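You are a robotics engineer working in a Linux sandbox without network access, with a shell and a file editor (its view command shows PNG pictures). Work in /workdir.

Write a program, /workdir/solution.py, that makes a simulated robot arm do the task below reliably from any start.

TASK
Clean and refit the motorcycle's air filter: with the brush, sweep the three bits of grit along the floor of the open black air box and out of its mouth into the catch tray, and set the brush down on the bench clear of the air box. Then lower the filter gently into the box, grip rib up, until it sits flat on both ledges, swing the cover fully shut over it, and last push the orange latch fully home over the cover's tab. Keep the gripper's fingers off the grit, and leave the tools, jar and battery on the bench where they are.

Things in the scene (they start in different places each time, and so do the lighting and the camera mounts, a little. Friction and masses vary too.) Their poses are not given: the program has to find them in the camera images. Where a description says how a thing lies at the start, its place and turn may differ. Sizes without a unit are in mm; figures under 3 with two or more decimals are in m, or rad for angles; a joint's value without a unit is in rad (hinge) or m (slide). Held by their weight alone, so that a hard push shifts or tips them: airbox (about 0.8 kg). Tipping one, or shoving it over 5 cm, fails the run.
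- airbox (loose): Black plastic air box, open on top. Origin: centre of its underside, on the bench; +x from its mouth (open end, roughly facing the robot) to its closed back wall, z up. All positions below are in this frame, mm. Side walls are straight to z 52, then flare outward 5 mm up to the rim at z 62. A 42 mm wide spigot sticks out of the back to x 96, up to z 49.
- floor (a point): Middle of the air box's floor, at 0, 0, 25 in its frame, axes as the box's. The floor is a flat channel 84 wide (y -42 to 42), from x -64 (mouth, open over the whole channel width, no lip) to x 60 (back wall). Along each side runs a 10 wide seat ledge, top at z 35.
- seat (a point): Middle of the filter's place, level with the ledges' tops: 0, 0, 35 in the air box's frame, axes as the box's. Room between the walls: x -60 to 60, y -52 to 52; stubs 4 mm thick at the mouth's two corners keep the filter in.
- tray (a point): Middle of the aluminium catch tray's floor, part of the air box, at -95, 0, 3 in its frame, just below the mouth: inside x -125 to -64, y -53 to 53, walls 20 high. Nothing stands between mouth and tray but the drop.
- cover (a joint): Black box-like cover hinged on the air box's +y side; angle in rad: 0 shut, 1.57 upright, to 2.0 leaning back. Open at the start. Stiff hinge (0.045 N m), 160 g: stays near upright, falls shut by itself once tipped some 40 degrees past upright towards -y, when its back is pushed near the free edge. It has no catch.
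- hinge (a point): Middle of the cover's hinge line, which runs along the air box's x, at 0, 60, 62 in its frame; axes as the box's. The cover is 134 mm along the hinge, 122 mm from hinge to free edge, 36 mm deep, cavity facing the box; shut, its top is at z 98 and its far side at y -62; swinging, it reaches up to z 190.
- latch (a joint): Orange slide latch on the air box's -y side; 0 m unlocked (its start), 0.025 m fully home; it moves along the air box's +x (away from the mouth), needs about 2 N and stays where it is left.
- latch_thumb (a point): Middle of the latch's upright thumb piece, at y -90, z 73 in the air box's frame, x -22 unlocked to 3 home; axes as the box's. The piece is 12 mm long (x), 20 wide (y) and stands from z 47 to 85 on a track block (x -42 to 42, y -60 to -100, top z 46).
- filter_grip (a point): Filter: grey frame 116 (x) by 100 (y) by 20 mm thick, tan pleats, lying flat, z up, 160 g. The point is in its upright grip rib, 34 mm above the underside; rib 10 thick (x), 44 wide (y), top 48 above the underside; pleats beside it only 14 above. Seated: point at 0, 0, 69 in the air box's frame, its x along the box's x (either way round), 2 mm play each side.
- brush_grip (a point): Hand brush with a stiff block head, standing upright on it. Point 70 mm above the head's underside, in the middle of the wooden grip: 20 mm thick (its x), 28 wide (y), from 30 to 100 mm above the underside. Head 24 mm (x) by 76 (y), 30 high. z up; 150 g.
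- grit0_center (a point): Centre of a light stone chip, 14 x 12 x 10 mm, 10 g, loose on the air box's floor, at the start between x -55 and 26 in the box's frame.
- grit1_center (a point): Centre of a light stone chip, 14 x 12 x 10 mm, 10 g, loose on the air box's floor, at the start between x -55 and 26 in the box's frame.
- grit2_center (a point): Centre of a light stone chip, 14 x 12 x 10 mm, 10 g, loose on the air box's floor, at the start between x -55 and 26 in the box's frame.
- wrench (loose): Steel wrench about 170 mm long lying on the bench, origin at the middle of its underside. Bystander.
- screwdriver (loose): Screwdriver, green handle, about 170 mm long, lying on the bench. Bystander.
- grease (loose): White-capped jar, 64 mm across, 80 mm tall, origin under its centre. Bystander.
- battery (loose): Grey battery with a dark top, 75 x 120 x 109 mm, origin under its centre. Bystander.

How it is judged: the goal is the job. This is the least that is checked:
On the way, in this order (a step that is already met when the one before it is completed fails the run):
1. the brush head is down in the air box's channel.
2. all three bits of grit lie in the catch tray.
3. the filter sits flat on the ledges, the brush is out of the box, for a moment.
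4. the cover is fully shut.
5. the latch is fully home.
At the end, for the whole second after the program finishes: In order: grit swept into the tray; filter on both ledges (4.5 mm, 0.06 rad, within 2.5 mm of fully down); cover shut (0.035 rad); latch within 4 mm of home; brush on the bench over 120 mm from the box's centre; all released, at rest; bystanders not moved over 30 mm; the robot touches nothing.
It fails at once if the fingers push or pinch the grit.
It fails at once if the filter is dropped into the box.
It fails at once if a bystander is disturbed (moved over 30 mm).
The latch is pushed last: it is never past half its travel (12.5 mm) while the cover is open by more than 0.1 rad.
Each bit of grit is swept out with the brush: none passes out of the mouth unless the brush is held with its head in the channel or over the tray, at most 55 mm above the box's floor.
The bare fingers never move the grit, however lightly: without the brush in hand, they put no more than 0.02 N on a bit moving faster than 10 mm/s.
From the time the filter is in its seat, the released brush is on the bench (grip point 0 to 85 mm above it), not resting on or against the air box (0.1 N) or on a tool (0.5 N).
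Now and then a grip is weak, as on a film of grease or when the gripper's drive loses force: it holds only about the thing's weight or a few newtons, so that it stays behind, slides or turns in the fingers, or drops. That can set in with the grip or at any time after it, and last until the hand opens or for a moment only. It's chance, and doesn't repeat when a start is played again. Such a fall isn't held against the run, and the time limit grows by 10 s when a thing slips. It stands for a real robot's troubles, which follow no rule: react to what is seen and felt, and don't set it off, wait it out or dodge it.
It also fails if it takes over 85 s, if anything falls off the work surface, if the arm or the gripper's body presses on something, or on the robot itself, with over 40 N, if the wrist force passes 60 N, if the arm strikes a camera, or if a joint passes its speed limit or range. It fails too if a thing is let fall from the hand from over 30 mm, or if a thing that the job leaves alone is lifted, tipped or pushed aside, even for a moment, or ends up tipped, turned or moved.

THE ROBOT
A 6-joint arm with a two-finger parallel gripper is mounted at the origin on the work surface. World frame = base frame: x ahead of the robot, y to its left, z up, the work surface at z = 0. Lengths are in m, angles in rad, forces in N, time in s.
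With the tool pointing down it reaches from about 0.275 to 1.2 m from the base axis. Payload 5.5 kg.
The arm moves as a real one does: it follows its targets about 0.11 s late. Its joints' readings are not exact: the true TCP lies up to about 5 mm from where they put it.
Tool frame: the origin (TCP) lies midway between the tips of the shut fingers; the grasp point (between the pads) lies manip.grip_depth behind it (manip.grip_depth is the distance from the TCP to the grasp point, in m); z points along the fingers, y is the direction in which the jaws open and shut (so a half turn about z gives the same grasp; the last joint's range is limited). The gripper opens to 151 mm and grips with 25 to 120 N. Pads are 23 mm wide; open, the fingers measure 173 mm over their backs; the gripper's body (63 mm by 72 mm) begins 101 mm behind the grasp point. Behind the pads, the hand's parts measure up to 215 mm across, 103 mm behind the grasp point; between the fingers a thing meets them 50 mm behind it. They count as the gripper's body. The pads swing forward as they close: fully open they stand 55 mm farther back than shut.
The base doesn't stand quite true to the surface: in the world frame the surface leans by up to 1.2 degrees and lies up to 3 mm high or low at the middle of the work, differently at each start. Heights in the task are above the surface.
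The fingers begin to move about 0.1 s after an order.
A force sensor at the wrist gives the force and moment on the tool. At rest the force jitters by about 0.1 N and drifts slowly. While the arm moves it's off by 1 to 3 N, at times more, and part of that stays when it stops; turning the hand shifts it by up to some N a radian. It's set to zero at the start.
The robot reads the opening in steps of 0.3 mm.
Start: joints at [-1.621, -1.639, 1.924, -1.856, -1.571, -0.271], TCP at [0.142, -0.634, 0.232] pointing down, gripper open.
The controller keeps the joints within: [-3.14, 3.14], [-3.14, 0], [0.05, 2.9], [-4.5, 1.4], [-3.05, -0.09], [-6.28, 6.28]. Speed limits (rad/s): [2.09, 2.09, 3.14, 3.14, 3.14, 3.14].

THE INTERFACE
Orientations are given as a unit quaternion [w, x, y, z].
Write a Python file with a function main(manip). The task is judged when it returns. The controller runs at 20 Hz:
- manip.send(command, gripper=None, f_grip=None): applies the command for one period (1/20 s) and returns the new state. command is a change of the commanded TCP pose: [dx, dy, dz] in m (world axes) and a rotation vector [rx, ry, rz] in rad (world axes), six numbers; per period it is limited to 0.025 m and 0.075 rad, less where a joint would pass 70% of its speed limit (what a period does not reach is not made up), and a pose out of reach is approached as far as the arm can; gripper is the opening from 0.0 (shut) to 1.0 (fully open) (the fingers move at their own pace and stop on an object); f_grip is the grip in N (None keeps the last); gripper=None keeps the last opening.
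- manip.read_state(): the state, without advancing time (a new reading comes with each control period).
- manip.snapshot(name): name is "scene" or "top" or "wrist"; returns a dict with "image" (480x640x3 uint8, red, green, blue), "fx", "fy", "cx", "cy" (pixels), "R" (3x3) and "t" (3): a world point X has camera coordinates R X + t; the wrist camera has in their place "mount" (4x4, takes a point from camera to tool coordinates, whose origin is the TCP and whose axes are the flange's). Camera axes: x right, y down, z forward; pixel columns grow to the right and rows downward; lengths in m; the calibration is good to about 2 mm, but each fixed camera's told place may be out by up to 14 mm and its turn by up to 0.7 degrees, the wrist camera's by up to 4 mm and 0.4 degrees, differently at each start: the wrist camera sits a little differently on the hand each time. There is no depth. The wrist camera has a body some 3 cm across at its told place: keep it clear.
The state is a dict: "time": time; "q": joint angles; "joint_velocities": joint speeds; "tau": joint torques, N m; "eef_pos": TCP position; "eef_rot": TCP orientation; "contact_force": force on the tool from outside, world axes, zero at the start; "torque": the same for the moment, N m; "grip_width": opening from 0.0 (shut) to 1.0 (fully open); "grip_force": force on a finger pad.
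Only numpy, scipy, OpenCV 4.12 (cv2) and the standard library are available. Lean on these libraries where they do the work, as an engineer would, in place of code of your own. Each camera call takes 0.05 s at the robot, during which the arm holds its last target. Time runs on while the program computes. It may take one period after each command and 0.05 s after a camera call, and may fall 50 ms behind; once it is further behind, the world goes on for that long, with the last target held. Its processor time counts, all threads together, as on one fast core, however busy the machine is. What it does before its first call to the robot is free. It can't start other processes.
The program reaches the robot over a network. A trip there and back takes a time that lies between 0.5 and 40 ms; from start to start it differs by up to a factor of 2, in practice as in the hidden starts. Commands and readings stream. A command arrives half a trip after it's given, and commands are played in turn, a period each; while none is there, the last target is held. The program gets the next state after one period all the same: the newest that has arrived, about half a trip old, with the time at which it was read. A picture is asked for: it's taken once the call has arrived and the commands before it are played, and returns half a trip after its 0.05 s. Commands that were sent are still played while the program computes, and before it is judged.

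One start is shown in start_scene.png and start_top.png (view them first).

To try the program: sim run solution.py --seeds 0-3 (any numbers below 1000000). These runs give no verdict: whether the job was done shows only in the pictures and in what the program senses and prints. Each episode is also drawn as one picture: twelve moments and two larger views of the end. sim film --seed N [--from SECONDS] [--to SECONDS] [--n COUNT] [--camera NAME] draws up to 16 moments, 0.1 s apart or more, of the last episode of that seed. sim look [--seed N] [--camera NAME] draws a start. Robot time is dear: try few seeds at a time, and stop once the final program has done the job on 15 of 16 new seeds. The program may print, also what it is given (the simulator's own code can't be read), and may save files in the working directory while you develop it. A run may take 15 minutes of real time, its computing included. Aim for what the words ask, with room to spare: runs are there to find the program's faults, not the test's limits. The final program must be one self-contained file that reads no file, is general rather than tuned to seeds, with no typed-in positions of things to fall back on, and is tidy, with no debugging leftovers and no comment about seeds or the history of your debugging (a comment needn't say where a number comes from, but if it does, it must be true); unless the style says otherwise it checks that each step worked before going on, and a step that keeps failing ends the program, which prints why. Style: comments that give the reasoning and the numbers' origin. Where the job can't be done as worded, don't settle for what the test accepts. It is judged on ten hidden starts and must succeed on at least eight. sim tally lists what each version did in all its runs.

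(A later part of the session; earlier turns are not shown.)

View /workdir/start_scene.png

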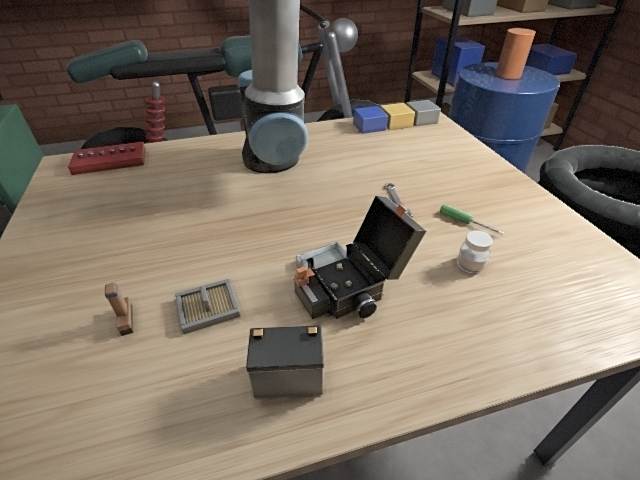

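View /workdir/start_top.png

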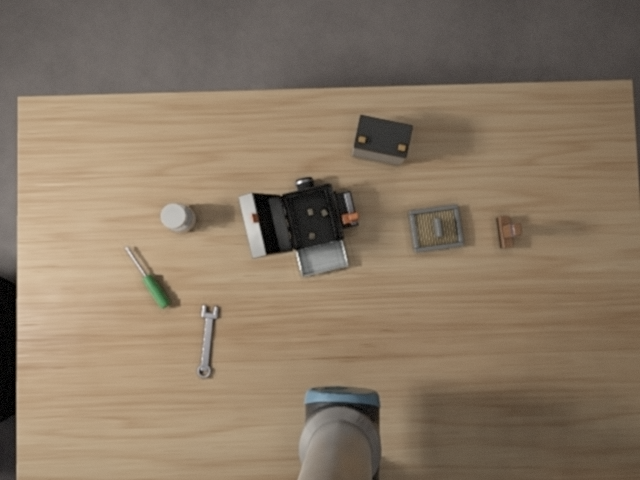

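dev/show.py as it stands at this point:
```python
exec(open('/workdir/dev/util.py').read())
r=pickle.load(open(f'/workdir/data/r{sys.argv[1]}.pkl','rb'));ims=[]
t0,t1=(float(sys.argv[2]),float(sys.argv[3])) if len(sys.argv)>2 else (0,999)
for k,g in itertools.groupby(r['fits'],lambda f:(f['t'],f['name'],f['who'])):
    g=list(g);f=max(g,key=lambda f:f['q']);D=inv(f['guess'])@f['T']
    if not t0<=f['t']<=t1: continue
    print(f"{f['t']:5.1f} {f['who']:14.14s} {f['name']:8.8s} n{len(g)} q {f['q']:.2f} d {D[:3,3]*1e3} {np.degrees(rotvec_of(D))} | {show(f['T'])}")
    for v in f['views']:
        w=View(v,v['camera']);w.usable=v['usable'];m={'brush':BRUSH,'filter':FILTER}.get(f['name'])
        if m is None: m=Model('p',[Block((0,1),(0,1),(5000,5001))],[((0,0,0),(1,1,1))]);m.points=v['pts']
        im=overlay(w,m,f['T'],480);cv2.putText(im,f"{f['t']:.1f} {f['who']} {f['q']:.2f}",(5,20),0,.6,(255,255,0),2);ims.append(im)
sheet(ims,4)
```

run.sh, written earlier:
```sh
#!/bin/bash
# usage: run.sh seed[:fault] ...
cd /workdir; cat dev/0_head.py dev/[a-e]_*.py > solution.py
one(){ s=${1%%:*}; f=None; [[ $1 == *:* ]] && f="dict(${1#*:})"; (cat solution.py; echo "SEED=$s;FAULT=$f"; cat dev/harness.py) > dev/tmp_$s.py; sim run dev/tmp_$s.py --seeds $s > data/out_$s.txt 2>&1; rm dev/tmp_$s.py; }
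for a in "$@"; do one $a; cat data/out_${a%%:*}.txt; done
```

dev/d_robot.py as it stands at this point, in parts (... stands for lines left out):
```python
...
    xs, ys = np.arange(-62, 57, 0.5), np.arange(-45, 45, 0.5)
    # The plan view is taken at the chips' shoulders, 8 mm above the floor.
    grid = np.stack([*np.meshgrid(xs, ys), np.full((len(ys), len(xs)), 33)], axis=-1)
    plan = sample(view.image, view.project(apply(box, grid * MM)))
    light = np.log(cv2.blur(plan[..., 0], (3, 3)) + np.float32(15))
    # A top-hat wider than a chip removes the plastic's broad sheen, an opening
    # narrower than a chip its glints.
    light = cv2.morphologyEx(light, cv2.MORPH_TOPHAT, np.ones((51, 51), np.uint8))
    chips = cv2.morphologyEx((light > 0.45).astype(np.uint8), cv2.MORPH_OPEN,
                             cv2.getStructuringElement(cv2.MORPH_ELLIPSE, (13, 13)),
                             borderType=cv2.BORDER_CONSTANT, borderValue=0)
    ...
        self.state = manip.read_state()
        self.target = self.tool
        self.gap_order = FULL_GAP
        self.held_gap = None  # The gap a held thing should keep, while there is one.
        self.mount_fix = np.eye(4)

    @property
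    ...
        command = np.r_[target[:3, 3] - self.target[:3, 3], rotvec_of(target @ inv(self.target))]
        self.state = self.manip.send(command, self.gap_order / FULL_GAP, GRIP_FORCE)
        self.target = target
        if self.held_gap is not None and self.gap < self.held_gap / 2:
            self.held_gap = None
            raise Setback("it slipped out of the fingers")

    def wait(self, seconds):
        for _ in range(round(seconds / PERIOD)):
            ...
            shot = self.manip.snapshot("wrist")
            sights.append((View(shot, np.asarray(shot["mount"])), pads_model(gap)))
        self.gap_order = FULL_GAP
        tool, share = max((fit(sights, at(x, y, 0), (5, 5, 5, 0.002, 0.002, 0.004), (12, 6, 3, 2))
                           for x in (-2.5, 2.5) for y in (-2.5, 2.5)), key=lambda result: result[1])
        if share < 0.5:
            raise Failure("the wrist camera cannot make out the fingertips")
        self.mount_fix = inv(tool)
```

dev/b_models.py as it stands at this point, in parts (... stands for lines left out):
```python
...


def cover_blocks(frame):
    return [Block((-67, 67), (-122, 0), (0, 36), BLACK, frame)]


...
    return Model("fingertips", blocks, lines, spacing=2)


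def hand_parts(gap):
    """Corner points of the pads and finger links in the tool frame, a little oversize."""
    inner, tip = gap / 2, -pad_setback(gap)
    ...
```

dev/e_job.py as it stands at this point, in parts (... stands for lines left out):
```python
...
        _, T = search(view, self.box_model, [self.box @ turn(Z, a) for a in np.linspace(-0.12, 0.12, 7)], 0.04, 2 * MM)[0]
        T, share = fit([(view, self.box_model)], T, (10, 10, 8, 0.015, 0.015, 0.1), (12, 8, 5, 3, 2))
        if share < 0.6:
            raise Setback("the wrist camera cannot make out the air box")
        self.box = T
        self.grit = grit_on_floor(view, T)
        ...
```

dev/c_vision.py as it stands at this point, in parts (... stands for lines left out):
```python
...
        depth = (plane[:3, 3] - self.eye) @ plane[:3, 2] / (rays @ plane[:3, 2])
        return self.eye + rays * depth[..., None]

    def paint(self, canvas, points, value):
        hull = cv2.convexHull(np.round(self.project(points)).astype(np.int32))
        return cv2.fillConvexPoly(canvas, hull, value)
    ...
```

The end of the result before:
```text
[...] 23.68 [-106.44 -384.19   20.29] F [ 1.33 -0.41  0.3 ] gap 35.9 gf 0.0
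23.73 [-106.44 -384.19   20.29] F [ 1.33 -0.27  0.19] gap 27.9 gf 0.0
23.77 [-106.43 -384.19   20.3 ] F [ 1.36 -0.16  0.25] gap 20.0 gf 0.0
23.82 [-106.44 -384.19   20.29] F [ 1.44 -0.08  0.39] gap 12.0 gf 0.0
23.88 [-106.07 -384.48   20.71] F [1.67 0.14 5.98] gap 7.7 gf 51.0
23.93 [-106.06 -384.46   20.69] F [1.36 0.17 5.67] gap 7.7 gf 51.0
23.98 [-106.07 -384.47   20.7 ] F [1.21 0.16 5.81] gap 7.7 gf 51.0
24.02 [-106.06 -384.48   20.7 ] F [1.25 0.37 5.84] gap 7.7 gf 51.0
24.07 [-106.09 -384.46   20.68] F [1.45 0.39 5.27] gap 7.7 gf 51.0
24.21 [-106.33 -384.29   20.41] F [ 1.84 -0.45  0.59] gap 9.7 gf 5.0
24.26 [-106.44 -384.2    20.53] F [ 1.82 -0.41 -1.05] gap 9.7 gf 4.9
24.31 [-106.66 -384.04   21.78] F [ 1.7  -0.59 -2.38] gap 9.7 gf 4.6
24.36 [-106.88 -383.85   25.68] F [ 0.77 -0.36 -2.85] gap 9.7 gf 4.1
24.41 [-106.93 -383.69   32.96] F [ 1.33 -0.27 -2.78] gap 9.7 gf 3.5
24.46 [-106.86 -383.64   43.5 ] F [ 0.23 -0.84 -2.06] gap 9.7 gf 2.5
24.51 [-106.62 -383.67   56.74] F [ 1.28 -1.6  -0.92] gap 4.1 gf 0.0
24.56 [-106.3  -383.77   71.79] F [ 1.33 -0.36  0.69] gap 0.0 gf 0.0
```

```bash
cd /workdir; cat > dev/0_head.py <<'E'
"""Clean and refit a motorcycle's air filter.

The top camera says roughly where things are. The wrist camera then measures
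them by fitting edge models. Before each close fit (brush in the channel, filter
in its seat) it measures the held thing and the air box in the same picture, so
the errors of the camera mount and of the joint readings largely cancel. Heights
are confirmed by touch. Every step is checked and, if it went wrong, tried again
from what is then seen and felt.
"""
E
python3 - <<'E'
s=open('dev/d_robot.py').read()
s=s.replace('''        self.held_gap = None  # The gap a held thing should keep, while there is one.
''','''        self.holding = False  # Something is between the fingers.
        self.firm = False  # ... and nothing has cast doubt on the grip.
''')
s=s.replace('''        if self.held_gap is not None and self.gap < self.held_gap / 2:
            self.held_gap = None
            raise Setback("it slipped out of the fingers")
''','''        # The thinnest thing held, the filter's 10 mm rib, reads about 8 mm when squeezed.
        if self.holding and self.gap < 4:
            self.holding = self.firm = False
            raise Setback("it slipped out of the fingers")
        if self.firm and self.state["grip_force"] < GRIP_FORCE / 3:
            self.firm = False
            raise Setback("the grip went weak")
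''')
open('dev/d_robot.py','w').write(s)
s=open('dev/b_models.py').read()
s=s[:s.index('def hand_parts')]+'''def hand_outline(gap):
    """Corner points of the pads and finger links in the tool frame, to mask them in pictures."""
    inner, tip = gap / 2, -pad_setback(gap)
    pad = list(itertools.product((-12, 12), (inner + 1, inner + 11), (tip - 35, tip)))
    link = [*itertools.product((-15, 15), (inner + 10, inner + 32), [tip - 36]),
            *itertools.product((-17, 17), (inner + 10, inner + 35), [tip - 70]),
            *itertools.product((-17, 17), (10, 40), (-110, -150))]
    return [np.array(part) * [MM, s * MM, MM] for part in (pad, link) for s in (-1, 1)]


def hand_spheres(gap):
    """Centres (tool frame) and radii of spheres that cover the hand, to plan clearances."""
    inner = gap / 2
    spheres = [(x, s * y, z, 1.5) for s in (-1, 1) for x in np.linspace(-11.5, 11.5, 5)
               for y in (inner, inner + 5, inner + 10) for z in (-1, -12, -24, -36)]
    spheres += [(0, s * (inner + 20), z, 19) for s in (-1, 1) for z in (-55, -80, -105)]  # Links.
    spheres += [(0, 0, z, 50) for z in (-150, -200, -250)]  # Body.
    spheres += [(91, -20, -224, 35), (0, 0, -320, 70), (0, 0, -400, 90)]  # Camera, wrist.
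    spheres = np.array(spheres) * MM
    return spheres[:, :3], spheres[:, 3]


'''
s=s.replace('''    return [Block((-67, 67), (-122, 0), (0, 36), BLACK, frame)]''','''    return [Block((-67, 67), (-122, 0), (0, 36), BLACK, frame),
            Block((-10, 16), (-136, -122), (0, 20), RED, frame)]''')
open('dev/b_models.py','w').write(s)
s=open('dev/c_vision.py').read()
s+='''def best_fit(sights, guesses, *options):
    return max((fit(sights, guess, *options) for guess in guesses), key=lambda result: result[1])


def tumbles(model):
    """Orientations a dropped thing may have, spaced within the edge fit's pull.

    Both things look the same after a half turn about their z. The brush can lie
    any way; the flat filter comes down rib up, at worst leaning on something.
    """
    def angles(span, count):
        return np.arange(count) * span / count

    result = [turn(Z, yaw) for yaw in angles(np.pi, 18)]
    leans, ways, spins = ((25, 50, 70, 90, 110, 130), 20, 4) if model is BRUSH else ((18, 36, 54), 16, 8)
    for lean, way, spin in itertools.product(np.radians(leans), angles(2 * np.pi, ways), angles(np.pi, spins)):
        result.append(turn(Z, way) @ turn(Y, lean) @ turn(Z, spin))
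    return result


def centred(model, orientation, middle):
    return placed(orientation, middle) @ pose(-model.middle)


def fit_any_pose(views, model, middle):
    """Pose of a thing that lies any way round near middle, from two views."""
    first, second = views
    results = []
    candidates = search(first, model, [centred(model, R, middle) for R in tumbles(model)], 0.04, 3 * MM)
    for _, T in candidates[:12]:
        # One view leaves the depth open; take it from where the two views' rays cross.
        _, other = search(second, model, [T], 0.05, 2 * MM)[0]
        rays = [apply(T, model.middle) - first.eye, second.eye - apply(other, model.middle)]
        depth = np.linalg.lstsq(np.transpose(rays), second.eye - first.eye, rcond=None)[0][0]
        T, share = fit([(view, model) for view in views], centred(model, T, first.eye + depth * rays[0]),
                       (15, 15, 15, 0.3, 0.3, 0.3), (12, 8, 5, 3, 2))
        if share > 0.3:
            outline = np.mean([search(view, model, [T], 2 * MM, 2 * MM)[0][0] for view in views])
            results.append((share * outline, T))
    return max(results, key=lambda result: result[0], default=(0, None))


'''
open('dev/c_vision.py','w').write(s)
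s=open('dev/d_robot.py').read()
a=s.index('        tool, share = max(');b=s.index('        if share < 0.5')
s=s[:a]+'''        guesses = [at(x, y, 0) for x in (-2.5, 2.5) for y in (-2.5, 2.5)]
        tool, share = best_fit(sights, guesses, (5, 5, 5, 0.002, 0.002, 0.004), (12, 6, 3, 2))
'''+s[b:]
open('dev/d_robot.py','w').write(s)
E
cat > dev/e_job.py <<'E'
# --------------------------------------------------------------------------
# The scene: what is known about where things are.
# --------------------------------------------------------------------------

TRAVEL_HEIGHT = 0.22  # m, TCP; the cover reaches up to 190 mm.
CARRY_HEIGHT = 125  # mm, a held thing's underside; the battery is 109 mm tall.
COVER_ANGLES = (1.85, 1.7, 2.0)  # Enough to draw an open cover's outline.
CELL = 4 * MM  # The bench map's resolution; it is centred on the robot's base.
CELLS = 600


def cell_of(points):
    return np.clip(np.round(points[..., :2] / CELL).astype(np.int32) + CELLS // 2, 0, CELLS - 1)


def lookup(bench_map, points):
    cells = cell_of(points)
    return bench_map[cells[..., 1], cells[..., 0]]


def distance_map(taken):
    return cv2.distanceTransform(1 - taken, cv2.DIST_L2, 5) * CELL


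class Scene:
    """Starts from the top camera's picture, which places things to a centimetre or two."""

    def __init__(self, top):
        # The box's mouth roughly faces the robot; the other two may have any turn.
        self.box, self.box_model = self.spot(top, [box_model(a) for a in COVER_ANGLES], -0.7, 0.7)
        self.where = {model: self.spot(top, [model], 0, np.pi)[0] for model in (FILTER, BRUSH)}
        self.grit = None  # Outlines of the chips on the box's floor; None if not known.
        # Whatever else isn't bare wood (bystanders, the bench's edge) is clutter.
        known = cv2.erode(top.usable, np.ones((11, 11), np.uint8)) == 0
        bare = ((top.classes()[..., 0] < 0.6) | known).astype(np.uint8)
        corners = np.array([[0.3, -0.3, 0], [0.9, -0.3, 0], [0.9, 0.3, 0], [0.3, 0.3, 0]])
        to_map = cv2.getPerspectiveTransform(np.float32(top.project(corners)), np.float32(cell_of(corners)))
        bare = cv2.warpPerspective(bare, to_map, (CELLS, CELLS), flags=cv2.INTER_NEAREST)
        self.clutter = 1 - cv2.medianBlur(bare, 3)
        self.clutter_distance = distance_map(self.clutter)

    @staticmethod
    def spot(top, models, low_yaw, high_yaw):
        """Find a thing and the model of it that suits best, and strike it from the picture."""
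        def guesses(position, step):
            return [pose(position, Z * yaw) for yaw in np.arange(low_yaw, high_yaw, step)]

        _, rough = search(top, models[0], guesses(top.on_plane(top.centre, np.eye(4)), 0.17), 0.6, 5 * MM)[0]
        score, T, model = max(((*search(top, model, guesses(rough[:3, 3], 0.08), 0.04)[0], model)
                               for model in models), key=lambda result: result[0])
        if score < 0.45:
            raise Failure(f"the top camera does not show the {model.name}")
        for block in model.blocks:
            top.ignore(apply(T, block.corners))
        return T, model

    def in_box(self, T):
        """A pose's position in the air box's frame, in mm."""
        return (inv(self.box) @ T)[:3, 3] / MM

    def on_bench(self, T):
        """The pose stood upright on the bench, whose plane the air box's underside gives."""
        local = inv(self.box) @ T
        return self.box @ pose([*local[:2, 3], 0], Z * yaw_of(local))

    def others(self, model):
        things = [(self.box_model, self.box), *self.where.items()]
        return [(other, T) for other, T in things if other is not model]

    def room_map(self, model):
        """For each place on the bench, its distance from everything but this thing."""
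        taken = self.clutter.copy()
        for other, T in self.others(model):
            for block in other.blocks:
                cv2.fillConvexPoly(taken, cv2.convexHull(cell_of(apply(T, block.corners))), 1)
        return distance_map(taken)

    def hand_fits(self, tool, gap, model):
        """Whether the hand can be there, touching nothing but the thing it is to hold."""
        centres, radii = hand_spheres(gap)
        centres = apply(tool, centres)
        local = apply(inv(self.box), centres)
        lowest = local[:, 2] - radii
        # The last sphere is the wrist, which must stay well inside the arm's reach.
        if lowest.min() < 0 or not 0.34 < np.linalg.norm(centres[-1, :2]) < 1.1:
            return False
        # Clutter may be as tall as the battery.
        if np.any((lowest < 0.112) & (lookup(self.clutter_distance, centres) < radii)):
            return False
        grit = [Block((-125, -64), (-53, 53), (0, 18))]  # Any that is in the tray.
        grit += [Block(*np.transpose([chip.min(0) - 3, chip.max(0) + 3]), (25, 40)) for chip in self.grit or []]
        obstacles = [(grit, self.box), *((other.blocks, T) for other, T in self.others(model))]
        return all(np.all(block.distance(apply(inv(T), centres)) > radii)
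                   for blocks, T in obstacles for block in blocks)


# --------------------------------------------------------------------------
# Looking, taking hold and setting down.
# --------------------------------------------------------------------------

# Height of the grasp point over the underside, mm. The filter's is 5 above its
# grip point, which keeps the fingertips 7 mm off the pleats.
GRIP_HEIGHT = {BRUSH: 67, FILTER: 39}
OPEN_GAP = 45  # mm; 12 a side around the brush's grip.
TOUCH_SPEED = 0.008  # m/s; contacts are stiff (15 N/mm) and the arm stops 0.1 s late.
TOUCH_FORCE = 2.5  # N; well over the sensor's error at that speed.
MAX_TOOL_LEAN = np.radians(63)  # Beyond this the wrist gets near the bench.


def tool_lean(tool):
    return np.pi - lean_of(tool)


def corner_shift(model, a, b):
    return np.linalg.norm(apply(a, model.corners) - apply(b, model.corners), axis=1).max()


class Handler:
    def __init__(self, manip):
        self.arm = Arm(manip)
        self.scene = Scene(self.arm.fixed_view("top"))
        self.grip_depth = manip.grip_depth
        self.held = None  # Model of the thing last taken and not set down since.
        self.in_hand = None  # Its pose in the tool frame.
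        self.lost = None  # Model of a thing that has to be searched for.
        self.fallen = set()  # Things that lie as they fell.

    @property
    def held_pose(self):
        return self.arm.target @ self.in_hand

    def look_at(self, point, yaw, height, sideways=0.0):
        """View the point with the hand wide open, in the clear middle of the picture."""
        tool, drop = turn(Z, yaw) @ DOWN, height - point[2]
        # That part of the picture looks along a ray 40 mm in front of the TCP, leaning 0.22.
        offset = [0.04 - 0.22 * drop, sideways - 0.015, drop]
        self.arm.gap_order = FULL_GAP
        self.arm.move(placed(tool, point - apply(tool, offset)))
        self.arm.set_gap(FULL_GAP)
        return self.arm.wrist_view()

    def track_box(self, view):
        """Update the loose box's place on the bench. Returns whether it was recognised."""
        if self.held:
            for block in self.held.blocks:
                view.ignore(apply(self.held_pose, block.corners))
        T, share = fit([(view, self.scene.box_model)], self.scene.box, (4, 4, 0.3, 0.001, 0.001, 0.04))
        if share < 0.7:
            guesses = [self.scene.box @ turn(Z, a) for a in np.linspace(-0.2, 0.2, 9)]
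            _, T = search(view, self.scene.box_model, guesses, 0.04, 2 * MM)[0]
            T, share = fit([(view, self.scene.box_model)], T, (8, 8, 0.3, 0.001, 0.001, 0.1), (12, 8, 5, 3, 2))
        if share >= 0.7:
            self.scene.box = T
        return share >= 0.7

    def locate(self, model):
        """Measure a thing that is believed to stand upright."""
        scene = self.scene
        T = scene.where[model]
        if scene.in_box(T)[2] < 18:  # Lower than the box's floor.
            T = scene.on_bench(T)
        if abs(yaw_of(inv(scene.box) @ T)) > np.pi / 2:
            T = T @ turn(Z, np.pi)
        by_cover = scene.in_box(T)[1] > -110
        view = self.look_at(apply(T, model.middle), yaw_of(T), TRAVEL_HEIGHT if by_cover else 0.16)
        guesses = [T @ turn(Z, a) for a in np.linspace(-0.3, 0.3, 15)]
        score, T = search(view, model, guesses, 0.04, 1.5 * MM)[0]
        T, share = fit([(view, model)], T, (10, 10, 1, 0.004, 0.004, 0.1))
        if score < 0.5 or share < 0.55:
            self.lost = model
            raise Setback(f"the {model.name} is not standing where it was expected")
        scene.where[model] = T

    def find_lost(self):
        """If a thing has fallen, find how it lies now."""
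        arm, scene = self.arm, self.scene
        if self.held and not arm.holding:
            scene.where[self.held] = self.held_pose
            self.lost, self.held = self.held, None
        if not self.lost:
            return
        model, yaw = self.lost, yaw_of(scene.box)

        def look(point, height, sideways=0.0):
            view = self.look_at(point, yaw, height, sideways)
            if model is BRUSH:  # The orange latch and tab would pass for its red wood.
                for block in scene.box_model.blocks:
                    if block.colour == RED:
                        view.ignore(apply(scene.box, block.corners), margin=4)
            return view

        arm.rise(TRAVEL_HEIGHT)
        middle = np.r_[apply(scene.where[model], model.middle)[:2], 0.035]
        # From this height the picture spans 20 cm and more around the place of the fall.
        guesses = [centred(model, R, middle) for R in tumbles(model)[::3]]
        _, T = search(look(middle, 0.34), model, guesses, 0.25, 5 * MM)[0]
        middle = apply(T, model.middle)
        views = [look(middle, TRAVEL_HEIGHT, sideways) for sideways in (-0.06, 0.06)]
        quality, T = fit_any_pose(views, model, middle)
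        if quality < 0.25:
            raise Setback(f"the fallen {model.name} cannot be made out")
        scene.where[model], self.lost = T, None
        self.fallen.add(model)
        if np.linalg.norm(scene.in_box(T)[:2]) < 160:  # It may have knocked the box or the grit.
            for block in model.blocks:
                views[1].ignore(apply(T, block.corners), margin=4)
            self.track_box(views[1])
            if scene.grit != []:
                scene.grit = grit_on_floor(views[1], scene.box) or None

    def grasp(self, height, spin=0.0, pitch=0.0, depth=None):
        """Tool pose in a thing's frame; the plain one is from above with the jaws along its x."""
        depth = self.grip_depth if depth is None else depth
        return at(0, 0, height) @ turn(Z, spin) @ DOWN @ turn(Y, pitch) @ pose(Z * depth)

    def plan_grasp(self, model):
        """A grasp and opening for a fallen thing, as near the plain one as there is room for.

        A toppled brush is taken at a slant, so that the hand leans one way as it
        picks it up and about as far the other way as it stands it on its head.
        """
        T, height = self.scene.where[model], GRIP_HEIGHT[model]
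        if model is BRUSH:
            choices = (height, height + 15), range(4), range(-105, 106, 15), (None, 9 * MM, 3 * MM, -MM)
        else:
            choices = (height,), (0, 2), (0,), (None, 12 * MM)
        options = []
        for z, quarter, pitch, depth in itertools.product(*choices):
            grasp = self.grasp(z, quarter * np.pi / 2, np.radians(pitch), depth)
            lean = tool_lean(T @ grasp)
            if lean < MAX_TOOL_LEAN:
                # Any grasp but the plain one costs a further setting down and taking.
                plain = z == height and quarter % 2 == 0 and pitch == 0 and depth is None
                cost = (max(lean, np.radians(abs(pitch))) + 0.1 * abs(to_coordinates(T @ grasp)[6])
                        + 0.5 * (not plain) + 0.1 * (z != height) - 5 * (depth or self.grip_depth))
                options.append((cost, grasp, 10 if model is FILTER else (20, 28)[quarter % 2], plain))
        for _, grasp, thickness, plain in sorted(options, key=lambda option: option[0]):
            for gap in (thickness + 22, thickness + 10):
                if all(self.scene.hand_fits(T @ grasp, g, model) for g in (gap, thickness)):
                    return grasp, gap, plain
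        raise Failure(f"the hand has no room to take the {model.name} where it fell")

    def take(self, model):
        """Grip a thing and lift it to the carrying height."""
        arm = self.arm
        if model in self.fallen:
            grasp, gap, plain = self.plan_grasp(model)
        else:
            self.locate(model)
            grasp, gap, plain = self.grasp(GRIP_HEIGHT[model]), OPEN_GAP, True
        tool = self.scene.where[model] @ grasp
        approach = tool @ at(0, 0, -65)  # Fingertips clear of the brush's top.
        self.lost = model  # Until it is in the hand, any mishap may have moved it.
        arm.gap_order = gap
        if model in self.fallen:
            arm.move(placed(approach, [*approach[:2, 3], TRAVEL_HEIGHT]))
        arm.move(approach)
        arm.set_gap(gap)
        if model in self.fallen:
            arm.move(tool @ at(0, 0, -35), 0.15, 10)
            arm.feel(tool, 0.03, 4)
        else:
            arm.move(tool, 0.15, 10)
        arm.settle()
        arm.set_gap(0)
        if not 5 < arm.gap < gap - 6:
            arm.set_gap(gap)
            arm.move(approach)
            raise Setback(f"the fingers did not close on the {model.name}")
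        # Of the thing's two equal ways round, name the one that has its -y side to the camera.
        in_hand = inv(arm.target) @ self.scene.where[model]
        self.in_hand = in_hand if in_hand[0, 1] < 0 else in_hand @ turn(Z, np.pi)
        self.held, self.lost, arm.holding, arm.firm = model, None, True, plain
        self.fallen.discard(model)
        self.lift()
        self.check_grip()

    def hold(self, model):
        """Have the thing firmly and squarely in the hand, whatever has happened to it."""
        for _ in range(3):
            if not self.arm.firm:
                if self.arm.holding:
                    self.set_down(self.free_spot(0.02))
                self.find_lost()
                self.take(model)
        if not self.arm.firm:
            raise Setback(f"no square grip on the {model.name} was reached")

    def check_grip(self):
        """Measure how the thing sits in the hand; returns the view used.

        Between flat pads it can only slide along them or turn about the jaws' axis.
        """
        view, model = self.arm.wrist_view(), self.held
        tool = self.arm.tool
        expected = tool @ self.in_hand
        pivot = tool @ pose(-Z * self.grip_depth)
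        T, share = fit([(view, model)], expected, (1, 3, 2, 0.02, 0.003, 0.01))
        if share > 0.55 and corner_shift(model, T, expected) < 5 * MM:
            self.in_hand = inv(tool) @ T
            return view
        guesses = [pivot @ turn(Y, angle) @ at(0, 0, slide) @ inv(pivot) @ expected
                   for angle in (0, -0.15, 0.15, -0.35, 0.35, -0.6, 0.6) for slide in (0, 10, 22)]
        T, share = best_fit([(view, model)], guesses, (1, 8, 8, 0.15, 0.02, 0.02))
        if share > 0.45:
            self.in_hand = inv(tool) @ T
        if self.arm.firm and (share < 0.45 or corner_shift(model, T, expected) > 5 * MM):
            self.arm.firm = False
            raise Setback(f"the {model.name} has moved in the fingers")
        return view

    def bring(self, T, speed=0.35):
        self.arm.move(T @ inv(self.in_hand), speed, 12)

    def press(self, T, speed=TOUCH_SPEED, limit=TOUCH_FORCE):
        return self.arm.feel(T @ inv(self.in_hand), speed, limit)

    def lift(self, height=CARRY_HEIGHT):
        """Raise the held thing square to the bench until its lowest corner is that high."""
        box = self.scene.box
        rise = height - apply(inv(box) @ self.held_pose, self.held.corners)[:, 2].min() / MM
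        if rise > 2:
            self.bring(pose(box[:3, 2] * rise * MM) @ self.held_pose, 0.25)

    def carry_over(self, T):
        """Bring the held thing above this pose, by way of the carrying height if it is not yet there."""
        here, there = self.scene.in_box(self.held_pose), self.scene.in_box(T)
        if np.linalg.norm((here - there)[:2]) > 6 or np.linalg.norm(rotvec_of(inv(T) @ self.held_pose)) > 0.2:
            self.lift()
            lowest = apply(inv(self.scene.box) @ T, self.held.corners)[:, 2].min()
            self.bring(pose(self.scene.box[:3, 2] * (CARRY_HEIGHT * MM - lowest)) @ T)

    def free_spot(self, margin):
        """The nearest pose for the held thing on bare bench, margin from all else.

        It is upright if the grasp allows; otherwise the thing is laid down with the hand upright.
        """
        scene, model = self.scene, self.held
        room = scene.room_map(model)
        jaws = inv(scene.box) @ self.arm.target
        upright = turn(Z, np.arctan2(jaws[1, 1], jaws[0, 1]) - np.arctan2(*self.in_hand[1, 1::-1]))
        if tool_lean(inv(self.in_hand)) > MAX_TOOL_LEAN:
            upright = turn(Z, to_coordinates(jaws)[6]) @ DOWN @ self.in_hand
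        middle = apply(inv(scene.box) @ self.held_pose, model.middle)
        steps = np.arange(-20, 21) * 0.02
        shifts = np.array(list(itertools.product(steps, steps, [0]))) @ scene.box[:3, :3].T
        options = []
        for twist in np.radians([0, -45, 45, -90, 90, -135, 135, 180]):
            local = centred(model, turn(Z, twist) @ upright, middle)
            T = scene.box @ pose(-Z * apply(local, model.corners)[:, 2].min()) @ local
            clear = lookup(room, apply(T, model.points[::3]) + shifts[:, None]).min(1) > margin
            clear &= np.linalg.norm((T[:3, 3] + shifts)[:, :2], axis=1) > 0.38  # Well off the base.
            clear &= apply(inv(scene.box), T[:3, 3] + shifts)[:, 1] < 0.01  # Not past the cover.
            options += [(np.linalg.norm(shift) + 0.1 * abs(twist), T, shift) for shift in shifts[clear]]
        for _, T, shift in sorted(options, key=lambda option: option[0]):
            if scene.hand_fits(pose(shift) @ T @ inv(self.in_hand), self.arm.gap + 22, model):
                return pose(shift) @ T
        raise Failure(f"there is no room on the bench for the {model.name}")

    def set_down(self, T):
        """Lower the held thing onto its support at this pose and let go."""
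        up = self.scene.box[:3, 2] * MM
        self.carry_over(T)
        # A thing in a doubtful grip may hang lower than it is thought to.
        start = 8 if self.arm.firm else 30
        if (self.scene.in_box(self.held_pose) - self.scene.in_box(T))[2] > start:
            self.bring(pose(start * up) @ T)
        near = (self.scene.in_box(self.held_pose) - self.scene.in_box(T))[2] < 9
        if near or not self.press(pose(6 * up) @ T, 0.025, 4):
            # In a weak grip it slides up instead of pushing back, so going past the support also counts.
            self.press(pose(-8 * up) @ T)
        self.let_go()

    def let_go(self):
        arm, model = self.arm, self.held
        self.scene.where[model] = self.held_pose
        if lean_of(self.held_pose) > 0.15:
            self.lost = model
        self.held, arm.holding, arm.firm = None, False, False
        arm.set_gap(arm.gap + 22)
        arm.move(arm.target @ at(0, 0, -70), 0.25)
        arm.rise(0.16)


# --------------------------------------------------------------------------
# The job. Figures are mm in the air box's frame.
# --------------------------------------------------------------------------

FLOOR, SEAT, HOVER = 25, 35, 72  # HOVER is 10 above the rim.
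LATCH_HOME = 25


class Job(Handler):
    def run(self):
        self.arm.calibrate_camera()
        for step in (self.locate_box, self.sweep_grit, self.park_brush,
                     self.seat_filter, self.shut_cover, self.push_latch):
            self.persist(step)

    def persist(self, step, tries=6):
        name = step.__name__.replace("_", " ")
        for _ in range(tries):
            try:
                step()
            except Setback as setback:
                reason = str(setback)
                print(f"{self.arm.state['time']:5.1f} s  {name}: {reason}")
            else:
                print(f"{self.arm.state['time']:5.1f} s  {name}: done")
                return
        raise Failure(f"{name} failed {tries} times, last because {reason}")

    def box_at(self, x, y, z):
        return self.scene.box @ at(x, y, z)

    def locate_box(self):
        scene = self.scene
        view = self.look_at(self.box_at(-25, -10, FLOOR)[:3, 3], yaw_of(scene.box), TRAVEL_HEIGHT)
        guesses = [scene.box @ turn(Z, a) for a in np.linspace(-0.12, 0.12, 7)]
        _, scene.box = search(view, scene.box_model, guesses, 0.04, 2 * MM)[0]
        T, share = best_fit([(view, scene.box_model)], [self.box_at(0, 0, z) for z in (0, -7, 7)],
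                            (10, 10, 8, 0.015, 0.015, 0.1), (12, 8, 5, 3, 2))
        if share < 0.7:
            raise Setback("the wrist camera cannot make out the air box")
        scene.box, scene.grit = T, grit_on_floor(view, T)
        if not scene.grit:
            raise Setback("no grit is to be seen in the air box")

    def hover(self, x):
        """Hold the thing just over the rim, and measure it and the box in one picture."""
        self.carry_over(self.box_at(x, 0, HOVER))
        self.bring(self.box_at(x, 0, HOVER))
        if not self.track_box(self.check_grip()):
            raise Setback("the air box is not where it was")

    def inspect_floor(self):
        """With the brush out over the tray's end, the whole floor is in sight beside it."""
        self.carry_over(self.box_at(-140, 0, CARRY_HEIGHT))
        view = self.check_grip()
        if not self.track_box(view):
            raise Setback("the air box is not where it was")
        self.scene.grit = grit_on_floor(view, self.scene.box)

    def sweep_grit(self):
        """The 76 wide head spans the 84 wide channel, so one stroke should take all the grit."""
        arm, scene = self.arm, self.scene
        if arm.holding and not arm.firm:
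            # Over a clear part of the floor, that is the nearest place to stand it for a new grip.
            x, y, z = scene.in_box(self.held_pose)
            if abs(y) < 4 and -70 < x < 49 and (z < SEAT or x > 38) and lean_of(self.held_pose) < 0.08:
                self.bring(self.box_at(max(x, -45), 0, z), 0.1)
                self.set_down(self.box_at(max(x, -45), 0, FLOOR))
        self.hold(BRUSH)
        if scene.grit is None:
            self.inspect_floor()
        if not scene.grit:
            return
        x, floor = self.lower_brush()
        scene.grit = None
        # Skimming 2.5 over the floor catches the 10 high chips without dragging the loose box.
        z = floor + 2.5
        self.bring(self.box_at(x, 0, z))
        # The stroke ends with the head's face 12 past the mouth, more than half a chip.
        if self.press(self.box_at(-64, 0, z), 0.07, 5):
            self.bring(self.held_pose @ at(2, 0, 0))
            raise Setback("the brush jammed in the channel")
        self.bring(self.box_at(-45, 0, z), 0.1)  # Back from between the stubs before lifting.
        self.inspect_floor()
        if scene.grit:
            raise Setback("grit is left on the floor")

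    def lower_brush(self):
        """Put the head down between the back wall and the last chip; returns its x and z there."""
        last = max(chip[:, 0].max() for chip in self.scene.grit)
        # The head is 24 thick and the wall at 60, which can leave as little as 1 mm a side.
        x = np.clip((last + 60) / 2, 42, 47.3)
        self.hover(x)
        self.bring(self.box_at(x, 0, 64))
        for _ in range(4):
            touched = (self.press(self.box_at(x, 0, SEAT + 2), 0.03, 4)
                       or self.press(self.box_at(x, 0, FLOOR - 7), 0.01))
            z = self.scene.in_box(self.held_pose)[2]
            if not touched:
                break
            if z < FLOOR + 4.5:
                return x, z
            # Stopped above the chips it is on the wall's flare, lower down on a chip.
            x += -1 if z > SEAT + 5 else 0.8
            self.bring(self.box_at(x, 0, max(z + 4, SEAT + 3)))
        self.arm.firm = False
        raise Setback("the brush did not meet the floor where it should, so may have slid")

    def brush_is_clear(self):
        """On the bench by itself, with 20 mm in hand on the 120 asked for."""
        T = self.scene.where[BRUSH]
        distances = [np.linalg.norm(self.scene.in_box(T @ at(0, 0, z))[:2]) for z in (0, 70)]
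        room = lookup(self.scene.room_map(BRUSH), apply(T, BRUSH.points)).min()
        return min(distances) > 140 and room > 0.012

    def park_brush(self):
        self.find_lost()
        if not self.held:
            if self.brush_is_clear():
                return
            self.take(BRUSH)
        self.set_down(self.free_spot(0.05))
        self.find_lost()
        if BRUSH not in self.fallen:
            self.locate(BRUSH)
        if not self.brush_is_clear():
            raise Setback("the brush is not clear of the other things")

    def filter_is_seated(self):
        """Caught on a wall or a stub, it would lie at least 8 high in the middle and lean 0.14."""
        local = inv(self.box_at(0, 0, SEAT)) @ self.scene.where[FILTER]
        return np.abs(local[:3, 3]).max() < 4.5 * MM and lean_of(local) < 0.06 and abs(local[1, 0]) < 0.06

    def seat_filter(self):
        scene = self.scene
        self.find_lost()
        if not self.held and self.filter_is_seated():
            return
        # Once the filter is over the box, the seat is the nearest support even for a doubtful grip.
        if not (self.held and np.linalg.norm(scene.in_box(self.held_pose)[:2]) < 90):
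            self.hold(FILTER)
        if scene.in_box(self.held_pose)[2] > 62:
            self.hover(0)
            self.bring(self.box_at(0, 0, 65))
        if scene.in_box(self.held_pose)[2] < SEAT + 5 or not self.press(self.box_at(0, 0, SEAT + 4), 0.025, 4):
            self.press(self.box_at(0, 0, SEAT - 6))
        self.check_grip()
        if scene.in_box(self.held_pose)[2] > SEAT + 6:
            self.lift(HOVER)
            raise Setback("the filter caught on its way down")
        self.let_go()
        view = self.look_at(self.box_at(-15, -10, SEAT)[:3, 3], yaw_of(scene.box), 0.2)
        self.track_box(view)
        scene.where[FILTER], share = fit([(view, FILTER)], self.box_at(0, 0, SEAT), (3, 3, 2, 0.02, 0.02, 0.05))
        if share < 0.5 or not self.filter_is_seated():
            self.lost = FILTER
            raise Setback("the filter does not lie flat in its seat")

    def view_closed_box(self):
        """From here the cover's free edge, the latch and the tray show beyond the shut fingers."""
        self.arm.rise(0.13)
        self.arm.move(self.box_at(-30, 10, 205) @ DOWN)
        view = self.arm.wrist_view()
        self.track_box(view)
        return view

    def shut_cover(self):
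        arm = self.arm
        arm.gap_order = 0
        arm.rise(TRAVEL_HEIGHT)
        # Leaning right back, the far corner of the cover's back is at y 144, z 158; upright
        # at y 96, z 184. The fingertips go down behind it and follow some 20 below that corner.
        arm.move(self.box_at(0, 170, 215) @ DOWN)
        arm.set_gap(0)
        arm.move(self.box_at(0, 170, 138) @ DOWN, 0.25, 10)
        # At the last point the cover is tipped 55 degrees past upright, and has fallen shut.
        for y, z in ((110, 162), (0, 158)):
            if arm.feel(self.box_at(0, y, z) @ DOWN, 0.08, 7):
                arm.move(arm.target @ at(-10, 0, 0))
                raise Setback("the cover resists")
        self.scene.box_model = box_model(0)
        if not self.cover_is_shut():
            # The stiff hinge may hold it ajar: press on its top near the free edge.
            arm.move(self.box_at(0, -35, 150) @ DOWN, 0.1, 8)
            arm.feel(self.box_at(0, -35, 94) @ DOWN, 0.015, 4)
            if not self.cover_is_shut():
                raise Setback("the cover is not fully shut")

    def cover_is_shut(self):
        view = self.view_closed_box()
        shut = self.scene.box @ cover_frame(0)
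        T, share = fit([(view, COVER)], shut, (0.3, 0.1, 0.1, 0.2, 0.001, 0.001))
        return share > 0.6 and lean_of(inv(shut) @ T) < 0.035

    def latch_travel(self):
        view = self.view_closed_box()
        guesses = [self.scene.box @ latch_frame(travel) for travel in range(0, LATCH_HOME + 1, 5)]
        T, share = best_fit([(view, LATCH)], guesses, (5, 0.3, 0.1, 0.001, 0.001, 0.001), (6, 3, 2))
        if share < 0.5:
            raise Setback("the wrist camera cannot make out the latch")
        return self.scene.in_box(T @ inv(latch_frame(0)))[0]

    def push_latch(self):
        arm = self.arm

        def fingertips(x, z=76):
            # Level with the thumb piece's upper part, and 2 outward to stay off the cover.
            return self.box_at(x, -92, z) @ DOWN

        # The thumb's face goes from x -28 to -3, and a finger's back is 10 from the TCP.
        arm.move(fingertips(-52, 125))
        arm.move(fingertips(-52), 0.2, 10)
        if not arm.feel(fingertips(-17), 0.03, 7):
            arm.feel(fingertips(-11), TOUCH_SPEED, 4)
        arm.settle()
        arm.move(arm.target @ at(0, 10, 0))
        travel = self.latch_travel()
        if travel < LATCH_HOME - 2:
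            raise Setback(f"the latch stopped at {travel:.0f} mm")


def main(manip):
    try:
        Job(manip).run()
    except Failure as failure:
        print(f"Stopped: {failure}.")
E
python3 - <<'E'
s=open('/workdir/dev/c_vision.py').read()
a=s.index('    def paint(');b=s.index('    def shows')
s=s[:a]+'''    def ignore(self, points, margin=1):
        """Leave out the part of the picture that these points span, and margin pixels more."""
        hull = cv2.convexHull(np.round(self.project(points)).astype(np.int32))
        cv2.fillConvexPoly(self.usable, hull, 0)
        cv2.polylines(self.usable, [hull], True, 0, 2 * margin)

'''+s[b:]
open('/workdir/dev/c_vision.py','w').write(s)
s=open('/workdir/dev/d_robot.py').read()
s=s.replace('''    plan = sample(view.image, view.project(apply(box, grid * MM)))
    light = np.log(cv2.blur(plan[..., 0], (3, 3)) + np.float32(15))
''','''    pixels = view.project(apply(box, grid * MM))
    light = np.log(cv2.blur(sample(view.image, pixels)[..., 0], (3, 3)) + np.float32(15))
''').replace("np.ones((51, 51), np.uint8))\n","np.ones((51, 51), np.uint8)) * sample(view.usable, pixels)\n")
open('/workdir/dev/d_robot.py','w').write(s)
E
dev/run.sh 0; python3 dev/show.py 0 18 99
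```

View /workdir/m.png

```text
seed 0: ran (6.08 s, 0.46 s of it while the program computed)
  peaks (forces smoothed over 0.04 s; joint_speed as a share of its limit): {'wrist_N': 0.97, 'joint_speed': 0.42}
  printed:
    Traceback (most recent call last):
      File "/workdir/dev/tmp_0.py", line 1266, in main
        try: _main(Wrap(manip))
             ~~~~~^^^^^^^^^^^^^
      File "/workdir/dev/tmp_0.py", line 1237, in main
        Job(manip).run()
        ~~~~~~~~~~~~~~^^
      File "/workdir/dev/tmp_0.py", line 1027, in run
        self.persist(step)
        ~~~~~~~~~~~~^^^^^^
      File "/workdir/dev/tmp_0.py", line 1033, in persist
        step()
        ~~~~^^
      File "/workdir/dev/tmp_0.py", line 1047, in locate_box
        view = self.look_at(self.box_at(-25, -10, FLOOR)[:3, 3], yaw_of(scene.box), TRAVEL_HEIGHT)
      File "/workdir/dev/tmp_0.py", line 769, in look_at
        return self.arm.wrist_view()
               ~~~~~~~~~~~~~~~~~~~^^
      File "/workdir/dev/tmp_0.py", line 607, in wrist_view
        for part in hand_parts(self.gap):
                    ^^^^^^^^^^
    NameError: name 'hand_parts' is not defined. Did you mean: 'hand_spheres'?
    
    end 4.6833
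seed 0 drawn, picture: /workdir/pics/film_4_0.png
1 run
Traceback (most recent call last):
  File "/workdir/dev/show.py", line 12, in <module>
    sheet(ims,4)
    ~~~~~^^^^^^^
  File "<string>", line 20, in sheet
ValueError: need at least one array to concatenate
```

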